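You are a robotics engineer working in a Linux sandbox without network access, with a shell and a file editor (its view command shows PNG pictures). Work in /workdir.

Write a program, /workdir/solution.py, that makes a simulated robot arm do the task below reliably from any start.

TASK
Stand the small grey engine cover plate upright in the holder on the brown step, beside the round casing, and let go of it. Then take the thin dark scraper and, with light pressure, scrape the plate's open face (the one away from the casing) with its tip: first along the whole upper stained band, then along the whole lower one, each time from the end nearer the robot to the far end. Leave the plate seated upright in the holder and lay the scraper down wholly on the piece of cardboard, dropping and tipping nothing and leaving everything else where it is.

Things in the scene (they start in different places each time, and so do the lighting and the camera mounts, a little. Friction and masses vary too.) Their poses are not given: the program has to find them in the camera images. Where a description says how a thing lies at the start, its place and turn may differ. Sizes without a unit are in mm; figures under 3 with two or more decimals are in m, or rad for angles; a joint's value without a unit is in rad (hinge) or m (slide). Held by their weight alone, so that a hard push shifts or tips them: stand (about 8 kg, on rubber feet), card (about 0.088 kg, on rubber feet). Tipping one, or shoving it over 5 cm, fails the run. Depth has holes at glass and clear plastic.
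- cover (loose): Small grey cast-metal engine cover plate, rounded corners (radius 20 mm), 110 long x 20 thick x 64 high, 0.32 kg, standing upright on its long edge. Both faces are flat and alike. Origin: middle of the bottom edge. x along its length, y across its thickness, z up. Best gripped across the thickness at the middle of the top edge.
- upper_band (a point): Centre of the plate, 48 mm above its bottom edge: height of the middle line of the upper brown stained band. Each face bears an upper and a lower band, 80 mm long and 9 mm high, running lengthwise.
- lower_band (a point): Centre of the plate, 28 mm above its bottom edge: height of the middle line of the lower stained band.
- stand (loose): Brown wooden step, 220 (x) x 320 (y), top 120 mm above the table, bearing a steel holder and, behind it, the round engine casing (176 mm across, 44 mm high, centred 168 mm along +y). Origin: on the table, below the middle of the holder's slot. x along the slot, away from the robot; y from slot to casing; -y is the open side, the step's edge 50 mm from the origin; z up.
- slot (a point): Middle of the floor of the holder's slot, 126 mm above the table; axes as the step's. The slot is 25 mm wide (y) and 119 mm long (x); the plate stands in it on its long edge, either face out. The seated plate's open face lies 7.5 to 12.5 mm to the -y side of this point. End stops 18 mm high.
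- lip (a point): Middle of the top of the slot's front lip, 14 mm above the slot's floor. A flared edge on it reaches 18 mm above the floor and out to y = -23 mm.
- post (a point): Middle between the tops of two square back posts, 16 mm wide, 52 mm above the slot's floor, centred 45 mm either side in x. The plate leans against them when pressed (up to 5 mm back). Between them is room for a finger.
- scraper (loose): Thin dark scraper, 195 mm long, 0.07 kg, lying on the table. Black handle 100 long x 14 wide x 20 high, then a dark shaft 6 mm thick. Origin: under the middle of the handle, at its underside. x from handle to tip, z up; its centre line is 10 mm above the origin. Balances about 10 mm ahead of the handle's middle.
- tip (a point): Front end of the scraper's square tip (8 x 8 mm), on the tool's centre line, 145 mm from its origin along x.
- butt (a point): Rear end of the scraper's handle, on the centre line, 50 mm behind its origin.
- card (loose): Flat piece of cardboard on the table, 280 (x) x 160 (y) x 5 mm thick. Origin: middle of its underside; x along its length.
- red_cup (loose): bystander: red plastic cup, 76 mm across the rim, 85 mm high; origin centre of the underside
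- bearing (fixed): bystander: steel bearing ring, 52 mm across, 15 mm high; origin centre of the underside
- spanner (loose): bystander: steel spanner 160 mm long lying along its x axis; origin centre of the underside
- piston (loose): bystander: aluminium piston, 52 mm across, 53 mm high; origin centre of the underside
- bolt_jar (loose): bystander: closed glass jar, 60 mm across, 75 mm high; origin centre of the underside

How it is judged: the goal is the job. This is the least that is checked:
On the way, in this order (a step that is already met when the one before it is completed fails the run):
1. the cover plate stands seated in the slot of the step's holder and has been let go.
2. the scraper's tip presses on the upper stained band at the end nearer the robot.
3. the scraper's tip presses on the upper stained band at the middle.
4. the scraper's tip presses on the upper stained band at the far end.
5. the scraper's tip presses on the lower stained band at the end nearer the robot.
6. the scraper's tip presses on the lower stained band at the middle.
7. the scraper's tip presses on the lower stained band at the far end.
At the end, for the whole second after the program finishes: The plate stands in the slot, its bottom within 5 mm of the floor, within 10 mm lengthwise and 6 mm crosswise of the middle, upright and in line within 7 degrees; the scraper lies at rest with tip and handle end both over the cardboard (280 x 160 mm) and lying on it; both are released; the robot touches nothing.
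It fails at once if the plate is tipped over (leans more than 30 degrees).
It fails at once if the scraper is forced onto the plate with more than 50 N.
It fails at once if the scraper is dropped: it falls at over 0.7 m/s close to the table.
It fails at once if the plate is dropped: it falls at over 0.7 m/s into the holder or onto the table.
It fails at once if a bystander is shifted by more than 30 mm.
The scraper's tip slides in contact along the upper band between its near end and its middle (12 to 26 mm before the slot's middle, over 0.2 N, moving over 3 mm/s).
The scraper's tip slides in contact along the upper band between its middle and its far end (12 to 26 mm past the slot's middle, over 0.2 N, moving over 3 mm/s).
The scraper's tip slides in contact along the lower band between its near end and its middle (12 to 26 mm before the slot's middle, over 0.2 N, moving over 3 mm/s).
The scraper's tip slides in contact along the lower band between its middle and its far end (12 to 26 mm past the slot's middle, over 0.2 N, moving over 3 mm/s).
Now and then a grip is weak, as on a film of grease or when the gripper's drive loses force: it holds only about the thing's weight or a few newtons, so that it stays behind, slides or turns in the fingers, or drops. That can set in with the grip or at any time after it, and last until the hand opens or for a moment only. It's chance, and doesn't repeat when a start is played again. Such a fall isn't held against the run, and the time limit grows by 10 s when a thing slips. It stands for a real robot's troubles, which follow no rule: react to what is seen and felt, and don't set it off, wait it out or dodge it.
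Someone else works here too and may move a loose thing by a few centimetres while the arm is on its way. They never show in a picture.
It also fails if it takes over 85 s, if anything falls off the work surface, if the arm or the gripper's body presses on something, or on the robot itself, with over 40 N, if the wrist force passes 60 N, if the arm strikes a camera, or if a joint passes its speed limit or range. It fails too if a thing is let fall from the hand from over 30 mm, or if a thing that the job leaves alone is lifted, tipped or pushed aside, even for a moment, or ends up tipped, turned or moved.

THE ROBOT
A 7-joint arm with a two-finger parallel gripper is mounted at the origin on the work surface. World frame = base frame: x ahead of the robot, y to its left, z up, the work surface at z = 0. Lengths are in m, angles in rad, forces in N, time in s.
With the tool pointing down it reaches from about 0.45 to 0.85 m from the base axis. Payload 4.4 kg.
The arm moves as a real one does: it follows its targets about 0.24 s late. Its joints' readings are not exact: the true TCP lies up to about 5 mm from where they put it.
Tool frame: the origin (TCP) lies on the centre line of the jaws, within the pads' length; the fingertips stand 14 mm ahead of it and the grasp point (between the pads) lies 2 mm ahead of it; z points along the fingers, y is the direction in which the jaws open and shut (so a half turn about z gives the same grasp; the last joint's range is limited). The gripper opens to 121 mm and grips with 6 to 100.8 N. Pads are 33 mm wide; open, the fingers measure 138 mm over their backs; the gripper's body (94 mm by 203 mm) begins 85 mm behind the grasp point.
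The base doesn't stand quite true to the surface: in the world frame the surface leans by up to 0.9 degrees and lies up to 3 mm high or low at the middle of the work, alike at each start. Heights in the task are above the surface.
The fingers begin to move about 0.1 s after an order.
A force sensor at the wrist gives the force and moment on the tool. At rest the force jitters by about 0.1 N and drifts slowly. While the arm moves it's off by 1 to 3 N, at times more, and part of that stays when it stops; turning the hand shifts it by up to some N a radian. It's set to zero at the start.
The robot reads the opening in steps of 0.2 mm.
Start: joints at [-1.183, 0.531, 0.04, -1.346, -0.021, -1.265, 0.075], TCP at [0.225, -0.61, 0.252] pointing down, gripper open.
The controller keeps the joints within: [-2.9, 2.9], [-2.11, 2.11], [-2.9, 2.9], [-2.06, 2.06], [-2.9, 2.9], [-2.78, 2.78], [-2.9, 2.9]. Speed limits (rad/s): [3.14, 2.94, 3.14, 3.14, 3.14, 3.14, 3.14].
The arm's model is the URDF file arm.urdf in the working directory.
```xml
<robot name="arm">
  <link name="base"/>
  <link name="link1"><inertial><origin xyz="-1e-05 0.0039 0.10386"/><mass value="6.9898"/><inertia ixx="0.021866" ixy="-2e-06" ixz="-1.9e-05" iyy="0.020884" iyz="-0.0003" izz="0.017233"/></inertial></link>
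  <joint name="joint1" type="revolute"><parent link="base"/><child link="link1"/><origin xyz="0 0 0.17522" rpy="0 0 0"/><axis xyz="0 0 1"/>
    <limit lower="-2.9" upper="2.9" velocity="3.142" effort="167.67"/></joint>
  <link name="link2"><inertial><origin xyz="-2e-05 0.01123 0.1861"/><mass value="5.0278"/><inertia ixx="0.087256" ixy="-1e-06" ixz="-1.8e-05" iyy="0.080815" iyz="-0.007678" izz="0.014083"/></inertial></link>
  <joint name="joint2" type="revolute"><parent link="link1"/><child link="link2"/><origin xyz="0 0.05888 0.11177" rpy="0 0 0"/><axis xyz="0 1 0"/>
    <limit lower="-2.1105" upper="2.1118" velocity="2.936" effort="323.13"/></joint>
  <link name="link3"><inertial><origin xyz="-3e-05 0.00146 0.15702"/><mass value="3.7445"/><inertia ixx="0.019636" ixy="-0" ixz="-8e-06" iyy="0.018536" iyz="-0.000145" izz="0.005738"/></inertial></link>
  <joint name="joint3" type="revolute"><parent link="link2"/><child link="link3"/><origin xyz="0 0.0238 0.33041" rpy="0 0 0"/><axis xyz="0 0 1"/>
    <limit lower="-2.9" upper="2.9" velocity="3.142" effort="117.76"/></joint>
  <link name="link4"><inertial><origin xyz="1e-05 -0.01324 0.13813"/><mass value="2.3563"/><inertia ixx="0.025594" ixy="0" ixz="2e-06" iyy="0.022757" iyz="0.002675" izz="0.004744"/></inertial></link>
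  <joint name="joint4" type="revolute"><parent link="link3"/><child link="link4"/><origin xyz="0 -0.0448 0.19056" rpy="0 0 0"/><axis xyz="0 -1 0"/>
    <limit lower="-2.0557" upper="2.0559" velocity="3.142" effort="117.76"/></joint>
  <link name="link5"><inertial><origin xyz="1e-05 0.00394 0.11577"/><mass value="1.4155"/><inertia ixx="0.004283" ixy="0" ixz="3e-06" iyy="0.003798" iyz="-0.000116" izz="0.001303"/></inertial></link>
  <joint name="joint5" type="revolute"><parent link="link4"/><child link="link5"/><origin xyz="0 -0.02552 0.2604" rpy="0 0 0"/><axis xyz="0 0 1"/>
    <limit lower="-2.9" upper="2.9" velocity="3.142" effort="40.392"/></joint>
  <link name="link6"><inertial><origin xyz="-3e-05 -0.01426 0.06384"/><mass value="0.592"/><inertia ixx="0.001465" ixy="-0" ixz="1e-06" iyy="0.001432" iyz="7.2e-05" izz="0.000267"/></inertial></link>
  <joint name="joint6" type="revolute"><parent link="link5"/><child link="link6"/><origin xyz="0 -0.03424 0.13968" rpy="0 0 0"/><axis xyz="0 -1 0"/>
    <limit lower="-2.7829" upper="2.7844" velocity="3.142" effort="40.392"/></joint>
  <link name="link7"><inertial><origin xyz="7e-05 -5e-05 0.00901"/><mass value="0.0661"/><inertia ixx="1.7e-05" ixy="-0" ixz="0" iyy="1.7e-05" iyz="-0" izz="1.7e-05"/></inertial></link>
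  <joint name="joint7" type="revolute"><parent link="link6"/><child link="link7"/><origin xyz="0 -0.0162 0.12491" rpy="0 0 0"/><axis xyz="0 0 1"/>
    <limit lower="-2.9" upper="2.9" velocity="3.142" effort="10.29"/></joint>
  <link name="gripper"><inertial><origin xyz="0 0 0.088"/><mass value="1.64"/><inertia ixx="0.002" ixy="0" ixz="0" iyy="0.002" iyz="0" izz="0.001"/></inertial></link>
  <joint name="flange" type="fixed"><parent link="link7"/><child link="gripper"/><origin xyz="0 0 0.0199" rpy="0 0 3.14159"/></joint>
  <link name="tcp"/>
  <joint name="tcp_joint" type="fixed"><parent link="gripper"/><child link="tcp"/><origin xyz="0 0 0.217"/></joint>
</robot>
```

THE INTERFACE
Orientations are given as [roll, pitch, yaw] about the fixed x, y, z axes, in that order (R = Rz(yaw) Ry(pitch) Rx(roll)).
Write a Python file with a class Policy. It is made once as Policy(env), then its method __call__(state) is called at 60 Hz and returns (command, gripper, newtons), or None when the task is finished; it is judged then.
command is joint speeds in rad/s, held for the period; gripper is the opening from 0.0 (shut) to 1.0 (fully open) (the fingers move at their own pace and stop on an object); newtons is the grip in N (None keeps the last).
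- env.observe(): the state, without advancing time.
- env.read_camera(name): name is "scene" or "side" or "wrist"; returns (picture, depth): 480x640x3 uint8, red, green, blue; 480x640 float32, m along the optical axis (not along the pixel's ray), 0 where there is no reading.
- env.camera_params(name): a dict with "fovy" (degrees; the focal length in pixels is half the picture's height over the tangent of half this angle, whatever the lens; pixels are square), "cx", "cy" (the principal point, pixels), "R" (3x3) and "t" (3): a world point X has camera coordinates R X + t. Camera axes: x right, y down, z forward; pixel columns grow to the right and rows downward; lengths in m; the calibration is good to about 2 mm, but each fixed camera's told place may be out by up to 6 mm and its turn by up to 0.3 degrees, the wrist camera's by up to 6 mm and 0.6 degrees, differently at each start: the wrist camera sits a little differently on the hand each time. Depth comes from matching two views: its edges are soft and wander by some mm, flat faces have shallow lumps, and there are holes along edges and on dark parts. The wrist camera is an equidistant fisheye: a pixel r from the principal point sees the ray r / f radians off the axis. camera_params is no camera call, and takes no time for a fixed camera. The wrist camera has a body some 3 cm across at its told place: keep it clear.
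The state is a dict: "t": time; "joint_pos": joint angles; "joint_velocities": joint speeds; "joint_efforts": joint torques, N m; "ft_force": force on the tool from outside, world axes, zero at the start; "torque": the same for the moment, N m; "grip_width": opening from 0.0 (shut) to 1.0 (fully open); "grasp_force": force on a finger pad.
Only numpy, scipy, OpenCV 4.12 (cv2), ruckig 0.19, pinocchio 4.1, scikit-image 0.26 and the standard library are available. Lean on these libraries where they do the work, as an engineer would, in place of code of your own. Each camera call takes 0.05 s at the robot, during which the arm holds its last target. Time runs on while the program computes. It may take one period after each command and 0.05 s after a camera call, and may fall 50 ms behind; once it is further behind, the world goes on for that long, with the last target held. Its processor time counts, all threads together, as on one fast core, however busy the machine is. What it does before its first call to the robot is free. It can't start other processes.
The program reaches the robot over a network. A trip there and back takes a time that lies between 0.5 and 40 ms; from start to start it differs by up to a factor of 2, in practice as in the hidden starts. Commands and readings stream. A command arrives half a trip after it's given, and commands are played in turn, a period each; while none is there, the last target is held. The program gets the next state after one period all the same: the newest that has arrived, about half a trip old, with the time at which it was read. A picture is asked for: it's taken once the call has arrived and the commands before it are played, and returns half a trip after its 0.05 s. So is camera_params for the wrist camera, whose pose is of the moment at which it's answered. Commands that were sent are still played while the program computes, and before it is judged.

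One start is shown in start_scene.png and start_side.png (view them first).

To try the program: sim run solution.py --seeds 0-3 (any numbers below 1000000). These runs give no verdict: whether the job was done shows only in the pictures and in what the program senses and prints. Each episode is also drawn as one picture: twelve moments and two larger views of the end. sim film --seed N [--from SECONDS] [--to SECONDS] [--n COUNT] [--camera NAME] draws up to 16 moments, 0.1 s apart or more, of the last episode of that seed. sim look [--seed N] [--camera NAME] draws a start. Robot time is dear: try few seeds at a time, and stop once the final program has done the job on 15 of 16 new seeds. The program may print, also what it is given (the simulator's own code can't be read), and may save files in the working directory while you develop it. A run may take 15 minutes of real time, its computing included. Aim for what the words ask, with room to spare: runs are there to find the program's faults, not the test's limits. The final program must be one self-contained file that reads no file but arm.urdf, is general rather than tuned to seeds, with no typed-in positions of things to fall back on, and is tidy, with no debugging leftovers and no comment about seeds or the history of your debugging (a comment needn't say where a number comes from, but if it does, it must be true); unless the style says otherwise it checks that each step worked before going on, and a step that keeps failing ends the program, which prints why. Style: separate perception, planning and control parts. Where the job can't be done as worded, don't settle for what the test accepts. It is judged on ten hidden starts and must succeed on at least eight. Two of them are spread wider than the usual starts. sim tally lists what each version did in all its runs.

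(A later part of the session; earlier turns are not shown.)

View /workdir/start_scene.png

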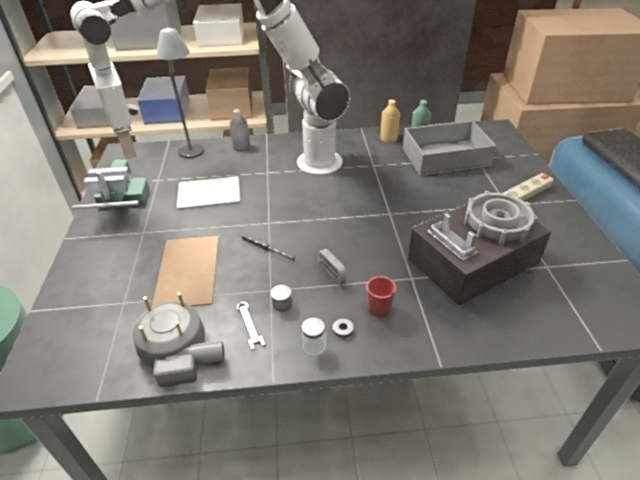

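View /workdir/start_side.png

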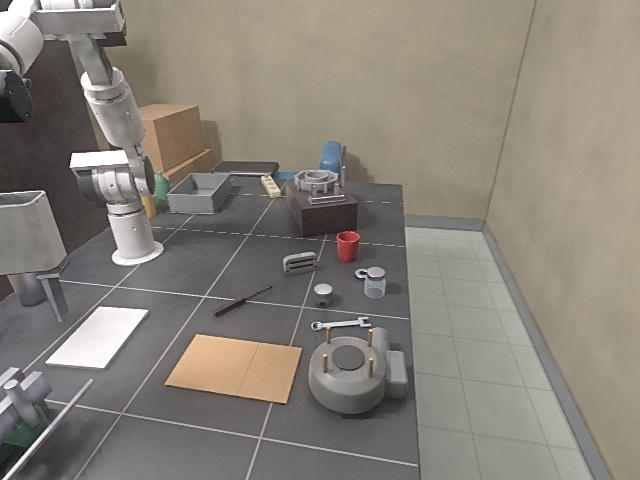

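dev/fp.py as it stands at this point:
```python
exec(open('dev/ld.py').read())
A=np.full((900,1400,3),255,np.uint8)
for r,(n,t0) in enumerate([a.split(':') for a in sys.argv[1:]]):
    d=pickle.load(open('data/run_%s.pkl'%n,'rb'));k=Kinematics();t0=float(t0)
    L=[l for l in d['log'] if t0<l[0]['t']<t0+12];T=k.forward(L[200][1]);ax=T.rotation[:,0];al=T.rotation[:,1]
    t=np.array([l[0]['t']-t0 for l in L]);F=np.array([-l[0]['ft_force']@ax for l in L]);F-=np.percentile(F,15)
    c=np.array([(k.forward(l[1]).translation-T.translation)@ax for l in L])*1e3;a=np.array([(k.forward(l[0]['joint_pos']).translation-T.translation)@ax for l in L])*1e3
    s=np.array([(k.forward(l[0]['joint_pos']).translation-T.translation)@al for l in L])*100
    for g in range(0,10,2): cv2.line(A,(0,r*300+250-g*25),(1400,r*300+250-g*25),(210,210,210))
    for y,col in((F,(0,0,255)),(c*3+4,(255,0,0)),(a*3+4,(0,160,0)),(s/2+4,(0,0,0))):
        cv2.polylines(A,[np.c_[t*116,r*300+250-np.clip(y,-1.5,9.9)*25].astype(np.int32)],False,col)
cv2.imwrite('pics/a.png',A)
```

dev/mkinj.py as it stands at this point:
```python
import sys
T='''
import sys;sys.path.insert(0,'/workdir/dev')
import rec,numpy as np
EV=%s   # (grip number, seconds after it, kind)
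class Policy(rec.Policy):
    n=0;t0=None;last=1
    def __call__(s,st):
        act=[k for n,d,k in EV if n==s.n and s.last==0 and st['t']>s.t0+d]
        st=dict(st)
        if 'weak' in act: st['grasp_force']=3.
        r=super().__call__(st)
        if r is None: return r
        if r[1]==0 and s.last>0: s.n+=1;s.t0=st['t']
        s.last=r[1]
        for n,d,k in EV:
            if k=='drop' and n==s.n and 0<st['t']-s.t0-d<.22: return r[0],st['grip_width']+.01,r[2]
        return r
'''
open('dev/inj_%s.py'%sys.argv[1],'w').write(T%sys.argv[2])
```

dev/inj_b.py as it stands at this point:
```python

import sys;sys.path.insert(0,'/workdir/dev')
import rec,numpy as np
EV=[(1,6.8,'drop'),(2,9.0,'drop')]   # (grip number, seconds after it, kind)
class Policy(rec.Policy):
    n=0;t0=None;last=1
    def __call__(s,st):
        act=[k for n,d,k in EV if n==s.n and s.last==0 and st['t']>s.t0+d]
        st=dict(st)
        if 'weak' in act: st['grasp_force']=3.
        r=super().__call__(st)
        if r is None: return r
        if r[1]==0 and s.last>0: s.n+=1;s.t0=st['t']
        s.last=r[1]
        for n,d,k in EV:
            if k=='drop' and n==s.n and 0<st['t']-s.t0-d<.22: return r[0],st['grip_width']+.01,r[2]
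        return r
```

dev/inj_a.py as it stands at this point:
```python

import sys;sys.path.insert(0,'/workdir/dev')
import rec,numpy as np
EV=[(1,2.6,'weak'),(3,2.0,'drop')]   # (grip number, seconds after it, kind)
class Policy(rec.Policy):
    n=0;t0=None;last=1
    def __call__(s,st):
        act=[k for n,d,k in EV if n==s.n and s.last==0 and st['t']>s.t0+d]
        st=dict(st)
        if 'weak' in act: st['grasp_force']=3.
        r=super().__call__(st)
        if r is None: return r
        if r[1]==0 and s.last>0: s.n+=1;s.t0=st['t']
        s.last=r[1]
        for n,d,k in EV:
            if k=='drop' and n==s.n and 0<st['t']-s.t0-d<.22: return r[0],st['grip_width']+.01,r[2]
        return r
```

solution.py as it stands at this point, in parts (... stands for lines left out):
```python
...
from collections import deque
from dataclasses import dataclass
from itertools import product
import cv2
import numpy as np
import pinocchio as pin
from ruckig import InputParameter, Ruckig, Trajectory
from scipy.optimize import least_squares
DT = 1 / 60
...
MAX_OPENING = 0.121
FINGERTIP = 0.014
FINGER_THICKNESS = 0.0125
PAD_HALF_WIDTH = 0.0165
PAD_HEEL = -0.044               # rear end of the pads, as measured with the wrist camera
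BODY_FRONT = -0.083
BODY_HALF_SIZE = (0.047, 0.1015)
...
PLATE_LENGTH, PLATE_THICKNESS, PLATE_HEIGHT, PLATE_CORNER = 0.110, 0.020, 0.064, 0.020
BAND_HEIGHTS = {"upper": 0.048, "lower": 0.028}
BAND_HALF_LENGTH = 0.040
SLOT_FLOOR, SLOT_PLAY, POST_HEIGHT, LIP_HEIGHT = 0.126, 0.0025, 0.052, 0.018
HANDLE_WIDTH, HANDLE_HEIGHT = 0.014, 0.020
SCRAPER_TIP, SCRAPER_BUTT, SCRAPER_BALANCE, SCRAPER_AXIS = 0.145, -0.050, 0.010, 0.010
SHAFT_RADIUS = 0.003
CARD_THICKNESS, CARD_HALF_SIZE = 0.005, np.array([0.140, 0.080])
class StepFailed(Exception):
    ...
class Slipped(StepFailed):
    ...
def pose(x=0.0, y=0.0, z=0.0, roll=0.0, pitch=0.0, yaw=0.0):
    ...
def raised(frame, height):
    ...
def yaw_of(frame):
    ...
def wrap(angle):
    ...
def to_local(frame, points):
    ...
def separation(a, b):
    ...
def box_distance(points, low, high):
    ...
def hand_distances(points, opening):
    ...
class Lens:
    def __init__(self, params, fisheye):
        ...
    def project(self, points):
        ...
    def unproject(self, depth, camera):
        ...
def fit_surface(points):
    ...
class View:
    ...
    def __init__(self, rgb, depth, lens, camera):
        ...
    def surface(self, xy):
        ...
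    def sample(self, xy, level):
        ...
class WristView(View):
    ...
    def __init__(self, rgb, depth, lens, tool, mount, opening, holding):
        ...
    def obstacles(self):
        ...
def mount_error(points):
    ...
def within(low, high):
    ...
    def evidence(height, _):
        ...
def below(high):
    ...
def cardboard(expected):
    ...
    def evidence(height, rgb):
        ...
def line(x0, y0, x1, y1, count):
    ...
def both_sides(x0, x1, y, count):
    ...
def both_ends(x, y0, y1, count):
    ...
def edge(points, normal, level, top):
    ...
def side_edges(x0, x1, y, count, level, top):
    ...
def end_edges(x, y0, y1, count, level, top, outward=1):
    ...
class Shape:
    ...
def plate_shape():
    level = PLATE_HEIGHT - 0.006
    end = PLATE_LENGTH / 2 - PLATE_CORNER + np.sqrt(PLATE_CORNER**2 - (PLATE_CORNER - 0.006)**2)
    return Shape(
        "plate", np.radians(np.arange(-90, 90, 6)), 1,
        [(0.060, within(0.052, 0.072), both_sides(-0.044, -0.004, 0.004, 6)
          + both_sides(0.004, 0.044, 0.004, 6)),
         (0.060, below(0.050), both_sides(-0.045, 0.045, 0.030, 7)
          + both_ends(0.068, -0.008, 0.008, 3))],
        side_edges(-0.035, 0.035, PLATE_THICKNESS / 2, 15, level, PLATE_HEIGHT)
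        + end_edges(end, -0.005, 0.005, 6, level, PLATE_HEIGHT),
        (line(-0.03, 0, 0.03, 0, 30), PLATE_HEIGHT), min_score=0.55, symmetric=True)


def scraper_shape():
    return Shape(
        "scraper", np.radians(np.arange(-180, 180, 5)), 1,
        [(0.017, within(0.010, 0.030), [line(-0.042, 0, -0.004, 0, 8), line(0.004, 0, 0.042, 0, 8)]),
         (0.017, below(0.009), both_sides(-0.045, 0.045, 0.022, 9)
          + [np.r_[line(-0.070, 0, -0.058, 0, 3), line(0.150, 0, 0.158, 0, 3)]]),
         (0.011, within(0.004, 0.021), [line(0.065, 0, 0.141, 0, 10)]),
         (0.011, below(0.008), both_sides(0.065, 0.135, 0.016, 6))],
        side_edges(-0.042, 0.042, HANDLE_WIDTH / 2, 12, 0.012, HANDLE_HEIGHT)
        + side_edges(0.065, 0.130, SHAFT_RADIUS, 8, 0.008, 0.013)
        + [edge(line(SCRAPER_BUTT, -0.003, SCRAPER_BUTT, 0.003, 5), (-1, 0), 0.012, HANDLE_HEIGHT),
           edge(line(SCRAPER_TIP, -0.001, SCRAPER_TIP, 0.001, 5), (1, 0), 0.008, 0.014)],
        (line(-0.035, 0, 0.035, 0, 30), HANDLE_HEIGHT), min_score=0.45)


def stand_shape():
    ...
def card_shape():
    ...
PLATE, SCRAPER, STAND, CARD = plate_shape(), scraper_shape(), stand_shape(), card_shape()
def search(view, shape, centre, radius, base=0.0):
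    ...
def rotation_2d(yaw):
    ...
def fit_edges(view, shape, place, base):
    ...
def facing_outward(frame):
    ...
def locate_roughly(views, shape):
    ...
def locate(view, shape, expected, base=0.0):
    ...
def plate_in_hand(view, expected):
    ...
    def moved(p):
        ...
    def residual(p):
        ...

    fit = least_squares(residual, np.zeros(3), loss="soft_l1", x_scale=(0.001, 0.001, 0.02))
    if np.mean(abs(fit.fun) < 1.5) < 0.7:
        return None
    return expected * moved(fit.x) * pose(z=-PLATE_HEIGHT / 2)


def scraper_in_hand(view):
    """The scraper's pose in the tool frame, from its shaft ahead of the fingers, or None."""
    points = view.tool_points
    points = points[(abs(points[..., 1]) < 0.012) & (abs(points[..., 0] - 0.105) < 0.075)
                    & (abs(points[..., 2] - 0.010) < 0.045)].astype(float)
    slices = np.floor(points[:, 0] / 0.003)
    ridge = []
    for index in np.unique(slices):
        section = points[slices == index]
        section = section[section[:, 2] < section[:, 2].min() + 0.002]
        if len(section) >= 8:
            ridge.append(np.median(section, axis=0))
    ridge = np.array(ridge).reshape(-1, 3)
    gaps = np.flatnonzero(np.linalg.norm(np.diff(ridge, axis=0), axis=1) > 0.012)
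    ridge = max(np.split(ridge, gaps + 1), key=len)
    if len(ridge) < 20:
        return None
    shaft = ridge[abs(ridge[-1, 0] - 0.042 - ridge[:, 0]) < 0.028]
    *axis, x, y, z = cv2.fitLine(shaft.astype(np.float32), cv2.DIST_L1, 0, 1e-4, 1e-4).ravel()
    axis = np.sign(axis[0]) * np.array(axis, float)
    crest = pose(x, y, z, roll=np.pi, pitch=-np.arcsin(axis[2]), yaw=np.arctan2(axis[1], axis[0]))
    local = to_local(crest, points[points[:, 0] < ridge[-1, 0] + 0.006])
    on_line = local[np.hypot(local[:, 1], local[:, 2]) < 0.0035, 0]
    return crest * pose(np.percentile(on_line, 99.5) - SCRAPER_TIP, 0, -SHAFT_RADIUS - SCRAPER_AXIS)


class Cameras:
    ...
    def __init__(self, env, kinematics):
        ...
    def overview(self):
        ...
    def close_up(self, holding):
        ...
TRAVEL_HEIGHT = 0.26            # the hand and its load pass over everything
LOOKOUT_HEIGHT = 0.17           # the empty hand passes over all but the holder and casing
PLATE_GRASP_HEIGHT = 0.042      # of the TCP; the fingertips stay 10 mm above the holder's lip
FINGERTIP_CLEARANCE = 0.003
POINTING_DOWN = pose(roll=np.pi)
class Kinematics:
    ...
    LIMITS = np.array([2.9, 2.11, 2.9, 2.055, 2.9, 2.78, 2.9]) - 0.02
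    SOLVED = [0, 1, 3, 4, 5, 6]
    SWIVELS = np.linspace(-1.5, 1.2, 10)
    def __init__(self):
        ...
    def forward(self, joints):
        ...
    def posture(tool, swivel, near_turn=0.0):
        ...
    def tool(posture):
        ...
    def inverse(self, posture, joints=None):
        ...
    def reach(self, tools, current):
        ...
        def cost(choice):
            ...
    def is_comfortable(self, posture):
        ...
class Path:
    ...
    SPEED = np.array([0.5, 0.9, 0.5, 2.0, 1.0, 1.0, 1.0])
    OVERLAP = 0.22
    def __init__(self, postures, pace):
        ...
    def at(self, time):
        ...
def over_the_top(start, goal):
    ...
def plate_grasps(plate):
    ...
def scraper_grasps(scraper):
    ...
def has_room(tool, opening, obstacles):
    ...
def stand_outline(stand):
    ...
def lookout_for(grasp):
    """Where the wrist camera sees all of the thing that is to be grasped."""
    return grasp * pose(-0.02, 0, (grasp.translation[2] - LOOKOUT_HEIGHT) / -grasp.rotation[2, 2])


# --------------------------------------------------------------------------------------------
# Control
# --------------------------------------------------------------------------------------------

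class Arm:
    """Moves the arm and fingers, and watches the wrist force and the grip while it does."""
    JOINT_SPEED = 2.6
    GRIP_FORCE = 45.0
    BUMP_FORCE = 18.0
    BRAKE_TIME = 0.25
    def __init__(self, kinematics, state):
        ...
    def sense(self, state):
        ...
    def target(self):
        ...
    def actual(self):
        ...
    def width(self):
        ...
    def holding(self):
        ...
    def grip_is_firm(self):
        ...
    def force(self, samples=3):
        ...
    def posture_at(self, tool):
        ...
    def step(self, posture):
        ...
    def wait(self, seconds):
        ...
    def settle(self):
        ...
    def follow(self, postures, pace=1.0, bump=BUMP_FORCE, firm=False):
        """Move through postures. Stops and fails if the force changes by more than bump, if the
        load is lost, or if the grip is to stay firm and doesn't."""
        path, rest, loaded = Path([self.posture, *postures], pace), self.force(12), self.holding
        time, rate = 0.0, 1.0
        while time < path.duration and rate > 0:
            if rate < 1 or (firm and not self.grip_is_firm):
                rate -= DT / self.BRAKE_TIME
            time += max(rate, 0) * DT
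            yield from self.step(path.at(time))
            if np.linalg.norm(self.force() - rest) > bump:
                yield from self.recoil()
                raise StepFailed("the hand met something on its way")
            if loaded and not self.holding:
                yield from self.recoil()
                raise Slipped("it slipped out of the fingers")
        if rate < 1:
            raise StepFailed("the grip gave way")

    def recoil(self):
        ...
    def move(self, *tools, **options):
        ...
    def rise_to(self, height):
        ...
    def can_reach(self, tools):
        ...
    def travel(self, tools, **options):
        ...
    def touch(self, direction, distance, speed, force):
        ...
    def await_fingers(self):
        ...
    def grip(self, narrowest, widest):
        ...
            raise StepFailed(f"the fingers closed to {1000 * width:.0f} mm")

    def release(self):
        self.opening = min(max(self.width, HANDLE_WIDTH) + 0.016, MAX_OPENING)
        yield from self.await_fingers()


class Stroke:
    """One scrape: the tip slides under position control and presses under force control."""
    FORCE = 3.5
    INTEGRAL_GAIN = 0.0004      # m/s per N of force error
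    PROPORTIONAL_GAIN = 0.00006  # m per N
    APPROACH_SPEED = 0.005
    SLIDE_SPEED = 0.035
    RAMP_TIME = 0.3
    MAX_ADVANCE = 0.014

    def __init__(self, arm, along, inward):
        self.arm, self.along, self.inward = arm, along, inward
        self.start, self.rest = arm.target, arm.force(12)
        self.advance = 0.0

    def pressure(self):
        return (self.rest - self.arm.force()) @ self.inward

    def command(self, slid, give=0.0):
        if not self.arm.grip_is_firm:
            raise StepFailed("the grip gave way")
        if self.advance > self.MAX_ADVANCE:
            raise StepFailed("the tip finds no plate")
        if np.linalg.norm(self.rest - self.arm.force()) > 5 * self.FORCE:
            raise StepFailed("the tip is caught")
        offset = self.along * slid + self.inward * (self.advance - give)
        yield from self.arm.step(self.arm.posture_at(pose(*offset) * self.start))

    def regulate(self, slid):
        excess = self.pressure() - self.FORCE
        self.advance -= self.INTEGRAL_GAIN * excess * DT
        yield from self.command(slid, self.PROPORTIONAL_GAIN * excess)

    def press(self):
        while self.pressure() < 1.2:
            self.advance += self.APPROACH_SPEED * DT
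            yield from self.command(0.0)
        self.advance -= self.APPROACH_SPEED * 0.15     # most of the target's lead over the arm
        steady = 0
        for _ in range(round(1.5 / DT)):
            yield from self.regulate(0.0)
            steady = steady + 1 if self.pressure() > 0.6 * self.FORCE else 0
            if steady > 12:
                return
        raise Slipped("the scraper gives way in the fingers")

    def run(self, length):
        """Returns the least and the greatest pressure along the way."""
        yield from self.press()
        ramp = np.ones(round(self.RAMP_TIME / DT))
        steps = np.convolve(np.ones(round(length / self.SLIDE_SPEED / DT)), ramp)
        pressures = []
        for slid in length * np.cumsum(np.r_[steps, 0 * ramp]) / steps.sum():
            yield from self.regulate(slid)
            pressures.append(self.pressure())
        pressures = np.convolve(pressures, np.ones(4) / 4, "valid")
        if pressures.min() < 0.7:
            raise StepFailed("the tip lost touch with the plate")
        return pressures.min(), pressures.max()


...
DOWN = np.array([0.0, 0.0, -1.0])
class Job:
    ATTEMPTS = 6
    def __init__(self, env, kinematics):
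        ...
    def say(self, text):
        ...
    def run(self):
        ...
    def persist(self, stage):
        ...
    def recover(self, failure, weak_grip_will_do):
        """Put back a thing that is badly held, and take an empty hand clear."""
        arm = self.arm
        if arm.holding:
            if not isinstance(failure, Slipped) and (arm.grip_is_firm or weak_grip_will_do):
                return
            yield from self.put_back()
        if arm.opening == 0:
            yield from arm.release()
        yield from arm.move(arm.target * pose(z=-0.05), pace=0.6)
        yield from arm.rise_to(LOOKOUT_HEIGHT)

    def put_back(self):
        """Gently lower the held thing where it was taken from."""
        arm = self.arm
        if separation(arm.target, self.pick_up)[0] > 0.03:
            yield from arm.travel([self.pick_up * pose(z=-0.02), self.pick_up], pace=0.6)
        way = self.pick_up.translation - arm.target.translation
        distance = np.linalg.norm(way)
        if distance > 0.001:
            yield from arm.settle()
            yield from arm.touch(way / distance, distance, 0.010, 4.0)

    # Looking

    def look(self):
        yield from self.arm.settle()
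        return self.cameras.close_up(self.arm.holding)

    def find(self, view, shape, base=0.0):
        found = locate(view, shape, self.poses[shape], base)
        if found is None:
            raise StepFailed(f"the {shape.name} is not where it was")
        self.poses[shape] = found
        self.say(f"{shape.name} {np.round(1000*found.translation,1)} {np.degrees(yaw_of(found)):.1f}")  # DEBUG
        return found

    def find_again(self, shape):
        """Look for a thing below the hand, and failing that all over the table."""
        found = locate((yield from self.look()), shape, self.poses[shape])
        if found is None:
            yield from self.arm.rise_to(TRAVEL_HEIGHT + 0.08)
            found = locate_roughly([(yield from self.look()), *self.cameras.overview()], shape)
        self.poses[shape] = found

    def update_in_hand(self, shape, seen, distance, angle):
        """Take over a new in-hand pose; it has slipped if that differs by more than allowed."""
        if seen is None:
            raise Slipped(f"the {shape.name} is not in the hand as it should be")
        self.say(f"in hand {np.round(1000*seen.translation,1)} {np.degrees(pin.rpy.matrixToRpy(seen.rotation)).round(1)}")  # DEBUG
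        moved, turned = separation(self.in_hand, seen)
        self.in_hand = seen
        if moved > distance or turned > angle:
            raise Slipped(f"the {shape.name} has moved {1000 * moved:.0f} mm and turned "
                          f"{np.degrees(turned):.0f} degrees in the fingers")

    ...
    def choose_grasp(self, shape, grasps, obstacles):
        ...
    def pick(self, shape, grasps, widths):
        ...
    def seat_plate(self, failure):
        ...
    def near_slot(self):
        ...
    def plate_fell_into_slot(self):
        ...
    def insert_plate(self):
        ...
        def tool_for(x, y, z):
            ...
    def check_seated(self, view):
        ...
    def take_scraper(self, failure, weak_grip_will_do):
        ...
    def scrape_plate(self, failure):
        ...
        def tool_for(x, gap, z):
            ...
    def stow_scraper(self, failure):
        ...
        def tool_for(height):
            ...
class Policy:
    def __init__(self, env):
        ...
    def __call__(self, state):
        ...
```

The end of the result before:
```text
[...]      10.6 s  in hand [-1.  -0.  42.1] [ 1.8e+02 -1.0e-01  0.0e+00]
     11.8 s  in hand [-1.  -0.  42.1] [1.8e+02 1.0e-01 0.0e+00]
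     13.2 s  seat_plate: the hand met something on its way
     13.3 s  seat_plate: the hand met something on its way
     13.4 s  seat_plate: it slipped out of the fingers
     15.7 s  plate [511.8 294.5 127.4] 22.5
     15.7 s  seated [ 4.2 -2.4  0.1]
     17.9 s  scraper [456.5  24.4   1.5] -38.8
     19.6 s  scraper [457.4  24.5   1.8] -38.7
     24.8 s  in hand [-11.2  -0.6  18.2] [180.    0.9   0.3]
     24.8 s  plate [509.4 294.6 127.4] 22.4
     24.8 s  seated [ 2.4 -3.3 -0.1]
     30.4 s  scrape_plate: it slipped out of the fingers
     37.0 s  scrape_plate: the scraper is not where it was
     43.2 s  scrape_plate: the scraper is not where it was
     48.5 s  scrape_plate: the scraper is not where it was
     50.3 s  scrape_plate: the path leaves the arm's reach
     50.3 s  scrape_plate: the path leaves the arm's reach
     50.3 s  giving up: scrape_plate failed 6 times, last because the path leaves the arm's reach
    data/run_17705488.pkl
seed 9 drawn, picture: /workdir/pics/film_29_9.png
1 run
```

```bash
cd /workdir; python3 dev/fp.py 17567233:46; cp pics/a.png pics/b.png; python3 -c "
exec(open('dev/ld.py').read())
d,k,V=load(17567233);grips(d)
d,k,V=load(17705488);trace(d,k,12.8,13.6,2);print(len(V));show(V[9:13],(0,.15))"
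```

View /workdir/pics/b.png

View /workdir/pics/a.png

```text
0.15:0.0(w121.0) 6.28:2.2(w21.4) 6.29:45.1(w19.9) 7.01:32.1(w19.9) 7.06:44.9(w19.9) 8.28:0.0(w20.5) 13.61:44.9(w19.9) 24.00:0.0(w20.5) 32.42:45.0(w13.8) 34.24:0.0(w14.1) 41.58:29.5(w14.3) 41.60:44.3(w14.1) 64.93:1.1(w14.7) 
12.81 [510.22 293.53 222.53] [ -0.22   0.02 -12.1 ] F [-1.39  0.33 -3.92] M [-0.02 -0.04  0.  ] w 19.9 g 45.0
12.84 [510.19 293.52 220.96] [ -0.19   0.03 -12.2 ] F [-0.27  0.47 -3.74] M [-0.   -0.02  0.  ] w 19.9 g 45.0
12.88 [510.16 293.52 219.37] [ -0.16   0.03 -12.27] F [-0.34  0.43 -3.09] M [-0.   -0.03  0.  ] w 19.9 g 45.0
12.91 [510.14 293.52 217.75] [ -0.14   0.02 -12.32] F [-0.89  0.35 -3.1 ] M [ 0.   -0.04 -0.01] w 19.9 g 45.0
12.94 [510.14 293.51 216.14] [ -0.14   0.04 -12.37] F [-1.08  0.02 -3.37] M [-0.02 -0.03 -0.01] w 19.9 g 45.0
12.97 [510.13 293.5  214.51] [ -0.13   0.05 -12.41] F [-0.72  0.71 -3.45] M [-0.01 -0.03 -0.01] w 19.9 g 45.0
13.01 [510.13 293.49 212.88] [ -0.13   0.06 -12.44] F [-0.49  0.57 -3.52] M [-0.02 -0.04 -0.  ] w 19.9 g 45.0
13.04 [510.13 293.49 211.24] [ -0.13   0.06 -12.44] F [-0.8   0.81 -3.85] M [-0.   -0.03  0.  ] w 19.9 g 45.0
13.07 [510.15 293.48 209.62] [ -0.15   0.07 -12.38] F [-1.59  1.01 -0.46] M [-0.03  0.03 -0.  ] w 20.2 g 0.0
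13.11 [510.28 293.52 208.11] [ -0.28   0.03 -12.35] F [-0.85  0.29 -0.26] M [-0.01 -0.02  0.  ] w 20.7 g 0.0
13.14 [510.44 293.56 206.63] [ -0.44  -0.02 -12.21] F [-1.48  0.27 -0.28] M [ 0.   -0.04 -0.  ] w 20.8 g 0.0
13.18 [510.54 293.57 205.1 ] [ -0.54  -0.02 -11.86] F [-1.49 -0.58 -0.15] M [ 0.01 -0.03 -0.01] w 21.0 g 0.0
13.21 [510.69 293.72 204.18] [-0.3  -0.11 -3.47] F [-7.75 -1.43 35.1 ] M [0.37 1.85 0.09] w 21.3 g 17.8
13.24 [510.83 293.87 204.  ] [-0.25 -0.22  0.46] F [-10.05  -1.9   38.92] M [0.31 2.39 0.11] w 21.7 g 19.7
13.28 [511.26 294.2  203.96] [-0.25 -0.19  0.02] F [-7.62 -0.62 35.93] M [0.43 2.05 0.08] w 21.9 g 18.2
13.31 [511.62 294.49 203.99] [-0.61 -0.48  0.02] F [-7.37 -0.25 36.87] M [0.47 2.   0.09] w 20.2 g 18.7
13.34 [511.66 294.5  204.15] [-0.65 -0.48  0.14] F [-7.8  -1.33 34.  ] M [0.11 1.92 0.07] w 16.6 g 17.3
13.38 [512.02 294.24 204.49] [-1.   -0.22  0.52] F [-3.85 -4.6  33.43] M [-0.98  0.73 -0.06] w 12.1 g 19.3
13.41 [512.63 293.67 204.98] [-0.29  0.28 -0.22] F [-3.5  -4.62 27.24] M [-1.19  0.61 -0.  ] w 7.1 g 16.1
13.44 [512.98 293.23 205.26] [-0.64  0.72 -0.51] F [-2.02 -4.23 22.71] M [-1.13  0.35 -0.01] w 3.8 g 14.0
13.47 [513.11 293.06 205.43] [-0.78  0.88 -0.68] F [-2.13 -3.67 21.  ] M [-1.04  0.35 -0.01] w 2.0 g 13.4
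13.51 [513.14 293.02 205.54] [-0.8   0.92 -0.79] F [-1.4  -4.41 18.81] M [-1.18  0.24 -0.  ] w 1.2 g 12.5
13.54 [513.18 292.94 205.59] [-0.85  1.   -0.84] F [-0.23 -3.82 14.92] M [-1.03 -0.03  0.  ] w 1.5 g 6.9
13.57 [513.34 292.64 205.61] [-1.01  1.31 -0.86] F [ 1.41 -6.54 10.51] M [-1.86 -0.56  0.  ] w 4.4 g 5.4
19
```

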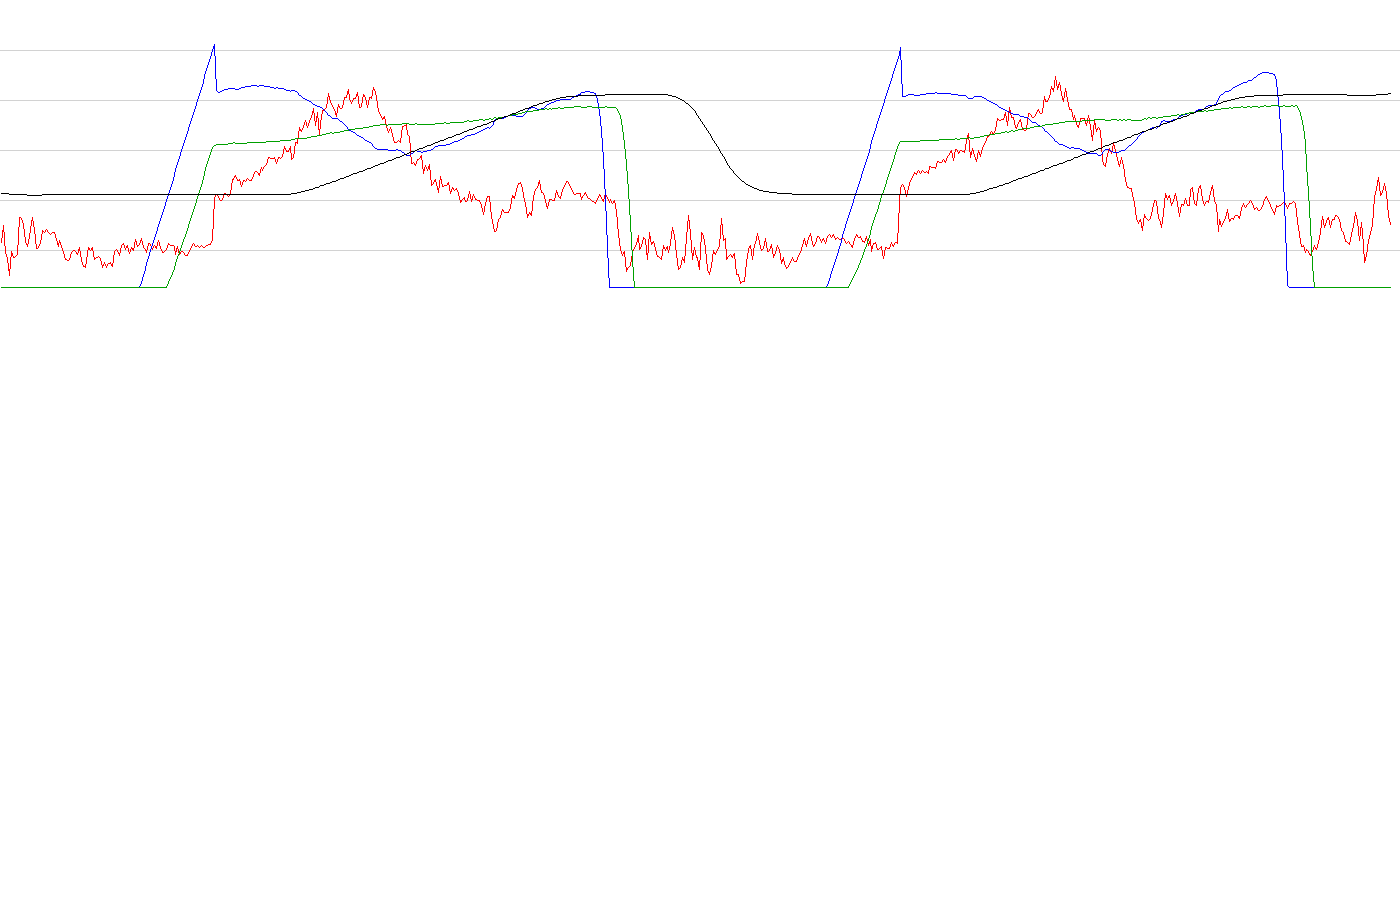

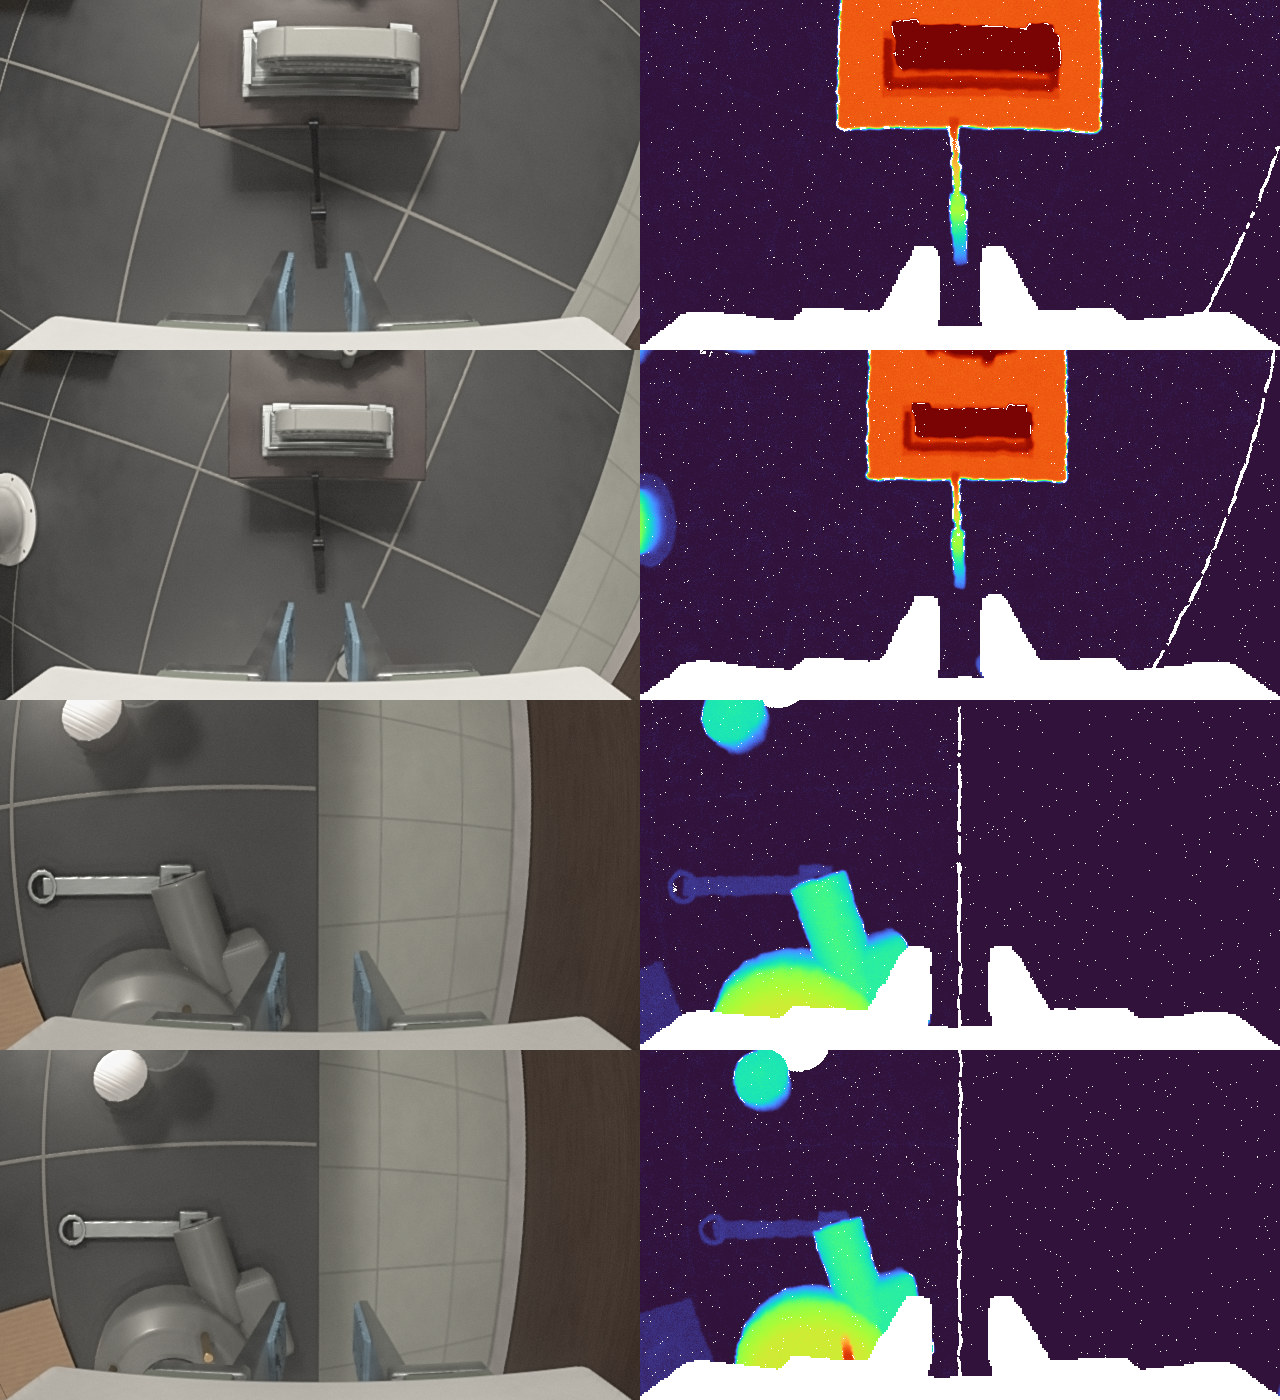

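```bash
cd /workdir; python3 - <<'E'
s=open('solution.py').read()
def rep(a,b):
    global s
    assert s.count(a)>=1,a
    s=s.replace(a,b)
def between(a,b,new):
    global s
    i=s.index(a);j=s.index(b,i);s=s[:i]+new+s[j:]
rep("(0.017, below(0.009),","(0.017, within(-0.015, 0.009),")
rep("(0.011, below(0.008),","(0.011, within(-0.015, 0.008),")
between("def scraper_in_hand","    gaps = np.flatnonzero",'''def ridge_of(points, along, up):
    """The crest of a thin thing: its topmost points in slices 3 mm apart."""
    slices, heights = np.floor(points @ along / 0.003), points @ up
    ridge = []
    for index in np.unique(slices):
        section = slices == index
        crest = points[section & (heights > heights[section].max() - 0.002)]
        if len(crest) >= 4:
            ridge.append(np.median(crest, axis=0))
    ridge = np.array(ridge).reshape(-1, 3)
    gaps = np.flatnonzero(np.linalg.norm(np.diff(ridge, axis=0), axis=1) > 0.012)
    return max(np.split(ridge, gaps + 1), key=len)


def locate_leaning_scraper(view, stand):
    """The pose of a fallen scraper that leans on the step with its tip up, or None."""
    x, y, _ = np.moveaxis(to_local(stand, view.points), -1, 0)
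    beside_step = ((abs(x) > 0.118) | (y < -0.058)) & (np.hypot(x, y) < 0.35)
    count, labels = cv2.connectedComponents(
        (beside_step & (view.height > 0.012) & (view.height < 0.14)).astype(np.uint8))
    for label in np.flatnonzero(np.bincount(labels.ravel())[1:] > 300) + 1:
        points = view.points[labels == label].astype(float)
        along = np.r_[np.linalg.svd(points[:, :2] - points[:, :2].mean(axis=0), False)[2][0], 0]
        if np.polyfit(points @ along, points[:, 2], 1)[0] < 0:
            along = -along
        slope = np.arctan(np.polyfit(points @ along, points[:, 2], 1)[0])
        rough = pose(pitch=-slope, yaw=np.arctan2(along[1], along[0])).rotation
        ridge = ridge_of(points, rough[:, 0], rough[:, 2])
        if len(ridge) < 30 or np.percentile(abs((points - ridge.mean(axis=0)) @ rough[:, 1]), 90) > 0.02:
            continue
        # The crest is a straight line with one step down, where the handle meets the shaft.
        local = ridge @ rough
        fits = {split: np.linalg.lstsq(np.c_[local[:, 0], np.ones(len(local)), local[:, 0] > split],
                                       local[:, 1:], rcond=None) for split in local[10:-8, 0]}
        split = min(fits, key=lambda place: fits[place][1].sum())
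        (gradient, offset, step), misfit = fits[split][:2]
        if -0.010 < step[1] < -0.002 and misfit.sum() / len(local) < 0.002**2:
            crest = pose(split, *(gradient * split + offset),
                         pitch=-np.arctan(gradient[1]), yaw=np.arctan(gradient[0]))
            return pin.SE3(rough, np.zeros(3)) * crest * pose(SCRAPER_BUTT, 0, -HANDLE_HEIGHT)
    return None


def scraper_in_hand(view):
    """The scraper's pose in the tool frame, from its shaft ahead of the fingers, or None."""
    points = view.tool_points
    points = points[(abs(points[..., 1]) < 0.012) & (abs(points[..., 0] - 0.105) < 0.075)
                    & (abs(points[..., 2] - 0.010) < 0.045)].astype(float)
    ridge = ridge_of(points, (1, 0, 0), (0, 0, -1))
''')
between('''    gaps = np.flatnonzero(np.linalg.norm(np.diff(ridge, axis=0), axis=1) > 0.012)
    ridge = max(''',"    if len(ridge) < 20:","")
rep("    count, labels = cv2.conn","    _, labels = cv2.conn")
rep("GRIP_FORCE = 45.0","GRIP_FORCE = 30.0")
rep("            if loaded and not self.holding:\n","            if loaded and (not self.holding or self.state[\"grasp_force\"] < 0.2):\n")
rep('''raise Slipped("it slipped out of the fingers")''','''raise StepFailed("it slipped out of the fingers")''')
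rep('''        arm = self.arm
        if arm.holding:
            if not isinstance''','''        arm = self.arm
        yield from arm.wait(0.25)       # the arm and the fingers come to rest
        if arm.holding:
            if not isinstance''')
between("class Stroke:","    def run(self, length)",'''class Stroke:
    """One scrape: the tip slides along a line and is held on the plate by force control.

    The target leads the arm's measured depth in proportion to the force that is lacking, so the
    tip follows the face wherever that lies.
    """
    FORCE = 3.5
    COMPLIANCE = 0.00013        # m of lead per N
    APPROACH_SPEED = 0.005
    SLIDE_SPEED = 0.035
    RAMP_TIME = 0.3
    MAX_DEPTH = 0.014

    def __init__(self, arm, along, inward):
        self.arm, self.along, self.inward = arm, along, inward
        self.start, self.rest = arm.target, arm.force(12)

    def pressure(self):
        return (self.rest - self.arm.force()) @ self.inward

    def command(self, slid, depth):
        if not self.arm.grip_is_firm:
            raise StepFailed("the grip gave way")
        if depth > self.MAX_DEPTH:
            raise StepFailed("the tip finds no plate")
        if np.linalg.norm(self.rest - self.arm.force()) > 5 * self.FORCE:
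            raise StepFailed("the tip is caught")
        offset = self.along * slid + self.inward * depth
        yield from self.arm.step(self.arm.posture_at(pose(*offset) * self.start))

    def regulate(self, slid):
        depth = (self.arm.actual.translation - self.start.translation) @ self.inward
        yield from self.command(slid, depth + self.COMPLIANCE * (self.FORCE - self.pressure()))

    def press(self):
        depth = 0.0
        while self.pressure() < 1.2:
            depth += self.APPROACH_SPEED * DT
            yield from self.command(0.0, depth)
        steady = 0
        for _ in range(round(2.0 / DT)):
            yield from self.regulate(0.0)
            steady = steady + 1 if self.pressure() > 0.6 * self.FORCE else 0
            if steady > 12:
                return
        raise Slipped("the scraper gives way in the fingers")

''')
between("    def find(self, view","    def update_in_hand",'''    def spot(self, view, shape, base=0.0):
        found = locate(view, shape, self.poses[shape], base)
        if found is None and shape is SCRAPER:
            return locate_leaning_scraper(view, self.poses[STAND])
        return found

    def find(self, view, shape, base=0.0):
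        found = self.spot(view, shape, base)
        if found is None:
            raise StepFailed(f"the {shape.name} is not where it was")
        self.poses[shape] = found
        self.say(f"{shape.name} {np.round(1000*found.translation,1)} {np.degrees(pin.rpy.matrixToRpy(found.rotation)).round(1)[1:]}")  # DEBUG
        return found

    def find_again(self, shape):
        """Look for a thing below the hand, and failing that all over the table."""
        found = self.spot((yield from self.look()), shape)
        if found is None:
            yield from self.arm.rise_to(TRAVEL_HEIGHT + 0.06)
            view = yield from self.look()
            found = self.spot(view, shape)
            if found is None:
                found = locate_roughly([view, *self.cameras.overview()], shape)
        self.poses[shape] = found

''')
open('solution.py','w').write(s)
E
python3 -c "
exec(open('dev/ld.py').read())
d,k,V=load(17705488);st=pose(.508,.294,yaw=np.radians(22.4))
for v in V[5:13]: print(f2(locate_leaning_scraper(v,st)),search(v,SCRAPER,np.array([.6,0]),.65),f2(scraper_in_hand(v)))"
```

```text
None (np.float32(0.9517649), array([ 0.46,  0.03, -0.7 ])) None
None (np.float32(0.9658236), array([ 0.46,  0.03, -0.7 ])) None
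None (np.float32(0.94092876), array([ 0.46,  0.03, -0.7 ])) None
None (np.float32(0.5430213), array([ 0.04,  0.07, -1.31])) [-11.18  -0.64  18.18 180.     0.93   0.3 ]
[555.8  150.25  31.92  -0.13 -38.29 114.78] (np.float32(0.48029587), array([ 0.55,  0.07, -1.05])) None
None (np.float32(0.5502616), array([0.69, 0.02, 0.35])) None
None (np.float32(0.43439472), array([ 0.69, -0.42,  2.36])) None
None (np.float32(0.4188896), array([ 0.68, -0.45,  2.18])) None
```

```bash
cd /workdir; sed -i 's/HANDLE_HEIGHT), min_score=0.45)/HANDLE_HEIGHT), min_score=0.6)/; s/PLATE_HEIGHT), min_score=0.55,/PLATE_HEIGHT), min_score=0.7,/; s/if len(crest) >= 4:/if len(crest) >= 3:/' solution.py; python3 -c "
exec(open('dev/ld.py').read())
d,k,V=load(17705488);st=pose(.508,.294,yaw=np.radians(22.4))
for v in V[8:11]: print(f2(locate_leaning_scraper(v,st)),f2(scraper_in_hand(v)))"
python3 dev/mkinj.py a "[(1,2.9,'weak'),(3,12.0,'weak')]"
(sim run dev/inj_b.py --seeds 9; sim run dev/inj_a.py --seeds 10 ) | grep -v "step \[\|posts \|floor "
```

```text
None [-11.18  -0.64  18.18 180.     0.93   0.3 ]
[555.8  150.25  31.92  -0.13 -38.29 114.78] None
None None
seed 9: ran (85.77 s, 0.56 s of it while the program computed)
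  peaks (forces smoothed over 0.04 s; joint_speed as a share of its limit): {'wrist_N': 7.85, 'joint_speed': 0.58}; upsets: ['cover was moved 22 mm at 2.5 s']
  printed:
      3.2 s  plate [ 449.3 -125.2    2.5] [-0.  32.7]
      4.6 s  plate [ 448.  -124.9    2.5] [-0.  32.2]
      7.2 s  in hand [-0.6 -0.  42. ] [180.   0.   0.]
     10.4 s  in hand [-0.9 -0.  41.9] [180.   -0.2   0. ]
     11.7 s  in hand [-0.5 -0.  42. ] [1.8e+02 1.0e-01 0.0e+00]
     13.0 s  seat_plate: it slipped out of the fingers
     13.3 s  seat_plate: it slipped out of the fingers
     15.8 s  plate [506.3 294.1 127.7] [-0.  22.2]
     15.8 s  seated [-1.6 -0.1  0.1]
     17.9 s  scraper [456.3  24.3   1.9] [  0.  -38.9]
     20.0 s  scraper [456.9  24.7   1.9] [  0.  -38.6]
     25.2 s  in hand [-11.9  -0.4  17.4] [180.    0.5   0.2]
     25.2 s  plate [503.8 295.  127.7] [-0.  22.1]
     25.2 s  seated [-2.4 -0.3 -0. ]
     30.5 s  scrape_plate: it slipped out of the fingers
     35.0 s  scraper [567.4 153.9  32.5] [-38.5 114.4]
     36.8 s  scraper [567.6 154.2  32.6] [-38.7 114.7]
     41.3 s  in hand [-9.8 -1.1 16.7] [180.   -0.8   0.6]
     41.3 s  plate [503.9 296.6 127.7] [-0.  22.5]
     41.3 s  seated [-1.9  1.7  0.2]
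     49.5 s  scrape_plate: the tip lost touch with the plate
     51.4 s  in hand [-9.9 -1.3 18.3] [1.8e+02 1.0e-01 6.0e-01]
     51.4 s  plate [503.2 296.6 127.9] [-0.  22.4]
     51.4 s  seated [-2.5  1.9  0.1]
     58.1 s  scrape_plate: the tip lost touch with the plate
     60.1 s  in hand [-10.3   0.3  17.4] [180.   -0.5  -0.3]
     60.1 s  plate [503.6 296.7 128. ] [-0.  22.8]
     60.1 s  seated [-2.1  1.6  0.3]
     66.9 s  scrape_plate: the tip lost touch with the plate
     68.9 s  in hand [-10.3  -0.1  18.2] [180.  -0.   0.]
     68.9 s  plate [503.6 296.7 127.9] [-0.  22.2]
     68.9 s  seated [-2.   1.5  0.2]
     75.6 s  scrape_plate: the tip lost touch with the plate
     77.6 s  in hand [-10.   -0.9  18.1] [ 1.8e+02 -1.0e-01  4.0e-01]
     77.6 s  plate [503.7 296.7 128. ] [-0. 22.]
     77.6 s  seated [-1.9  1.7 -0. ]
     84.4 s  scrape_plate: the tip lost touch with the plate
     84.4 s  giving up: scrape_plate failed 6 times, last because the tip lost touch with the plate
    data/run_17987049.pkl
seed 9 drawn, picture: /workdir/pics/film_30_9.png
1 run
seed 10: stopped at 85.00 s: out of time (85.0 s, 0.49 s of it while the program computed)
  peaks (forces smoothed over 0.04 s; joint_speed as a share of its limit): {'wrist_N': 4.63, 'joint_speed': 0.49}
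  printed:
      3.6 s  plate [494.5  35.2  -0.5] [-0.  88.3]
      5.1 s  plate [495.   35.5  -0.6] [-0.  89.1]
      7.7 s  in hand [-1.2 -0.  42.1] [180.   -0.3   0. ]
      9.7 s  seat_plate: the grip gave way
     17.5 s  plate [ 4.942e+02  3.510e+01 -3.000e-01] [-0.  88.6]
     18.8 s  plate [ 4.944e+02  3.490e+01 -4.000e-01] [-0. 89.]
     21.3 s  in hand [-0.8 -0.  42.2] [180.   -0.5   0. ]
     24.5 s  in hand [-1.  -0.  42.2] [180.   -0.5   0. ]
     25.7 s  in hand [-0.9 -0.  42.3] [180.   -0.5   0. ]
     32.2 s  plate [637.3 224.6 125.4] [-0.   4.2]
     32.2 s  seated [ 0.4  1.9 -0.1]
     34.5 s  scraper [ 4.549e+02 -1.470e+02 -2.000e-01] [-0.  26.6]
     36.1 s  scraper [ 4.555e+02 -1.471e+02 -1.000e-01] [-0.  26.3]
     41.0 s  in hand [-10.9  -0.5  17.1] [ 1.8e+02 -3.0e-01 -1.0e-01]
     41.0 s  plate [635.4 224.4 125.3] [-0.   5.3]
     41.0 s  seated [0.5 1.5 0.3]
       tip centre above plate bottom: 48.1 mm
     47.4 s  scraped the upper band with 1.6 to 4.2 N
     50.1 s  scrape_plate: the grip gave way
     58.6 s  scraper [ 453.7 -146.8    0. ] [-0.  26.6]
     60.0 s  scraper [ 4.552e+02 -1.466e+02 -2.000e-01] [-0.  26.3]
     64.9 s  in hand [-10.9  -0.8  17. ] [ 1.8e+02 -3.0e-01  1.0e-01]
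     64.9 s  plate [635.3 224.7 125.1] [-0.   4.3]
     64.9 s  seated [1.  2.2 0.3]
       tip centre above plate bottom: 47.6 mm
     71.8 s  scraped the upper band with 2.1 to 3.5 N
       tip centre above plate bottom: 27.9 mm
     78.9 s  scraped the lower band with 1.8 to 3.5 N
     80.8 s  in hand [-11.6  -0.3  17.9] [ 1.8e+02  1.0e-01 -3.0e-01]
     80.8 s  plate [635.6 224.9 125.7] [-0.  4.]
     80.8 s  seated [0.6 2.  0.3]
     83.2 s  in hand [-11.7  -0.7  16.8] [180.   -0.4   0. ]
     83.2 s  card [ 5.92e+02 -3.84e+02  2.00e-01] [-0. 12.]
seed 10 drawn, picture: /workdir/pics/film_31_10.png
1 run
```

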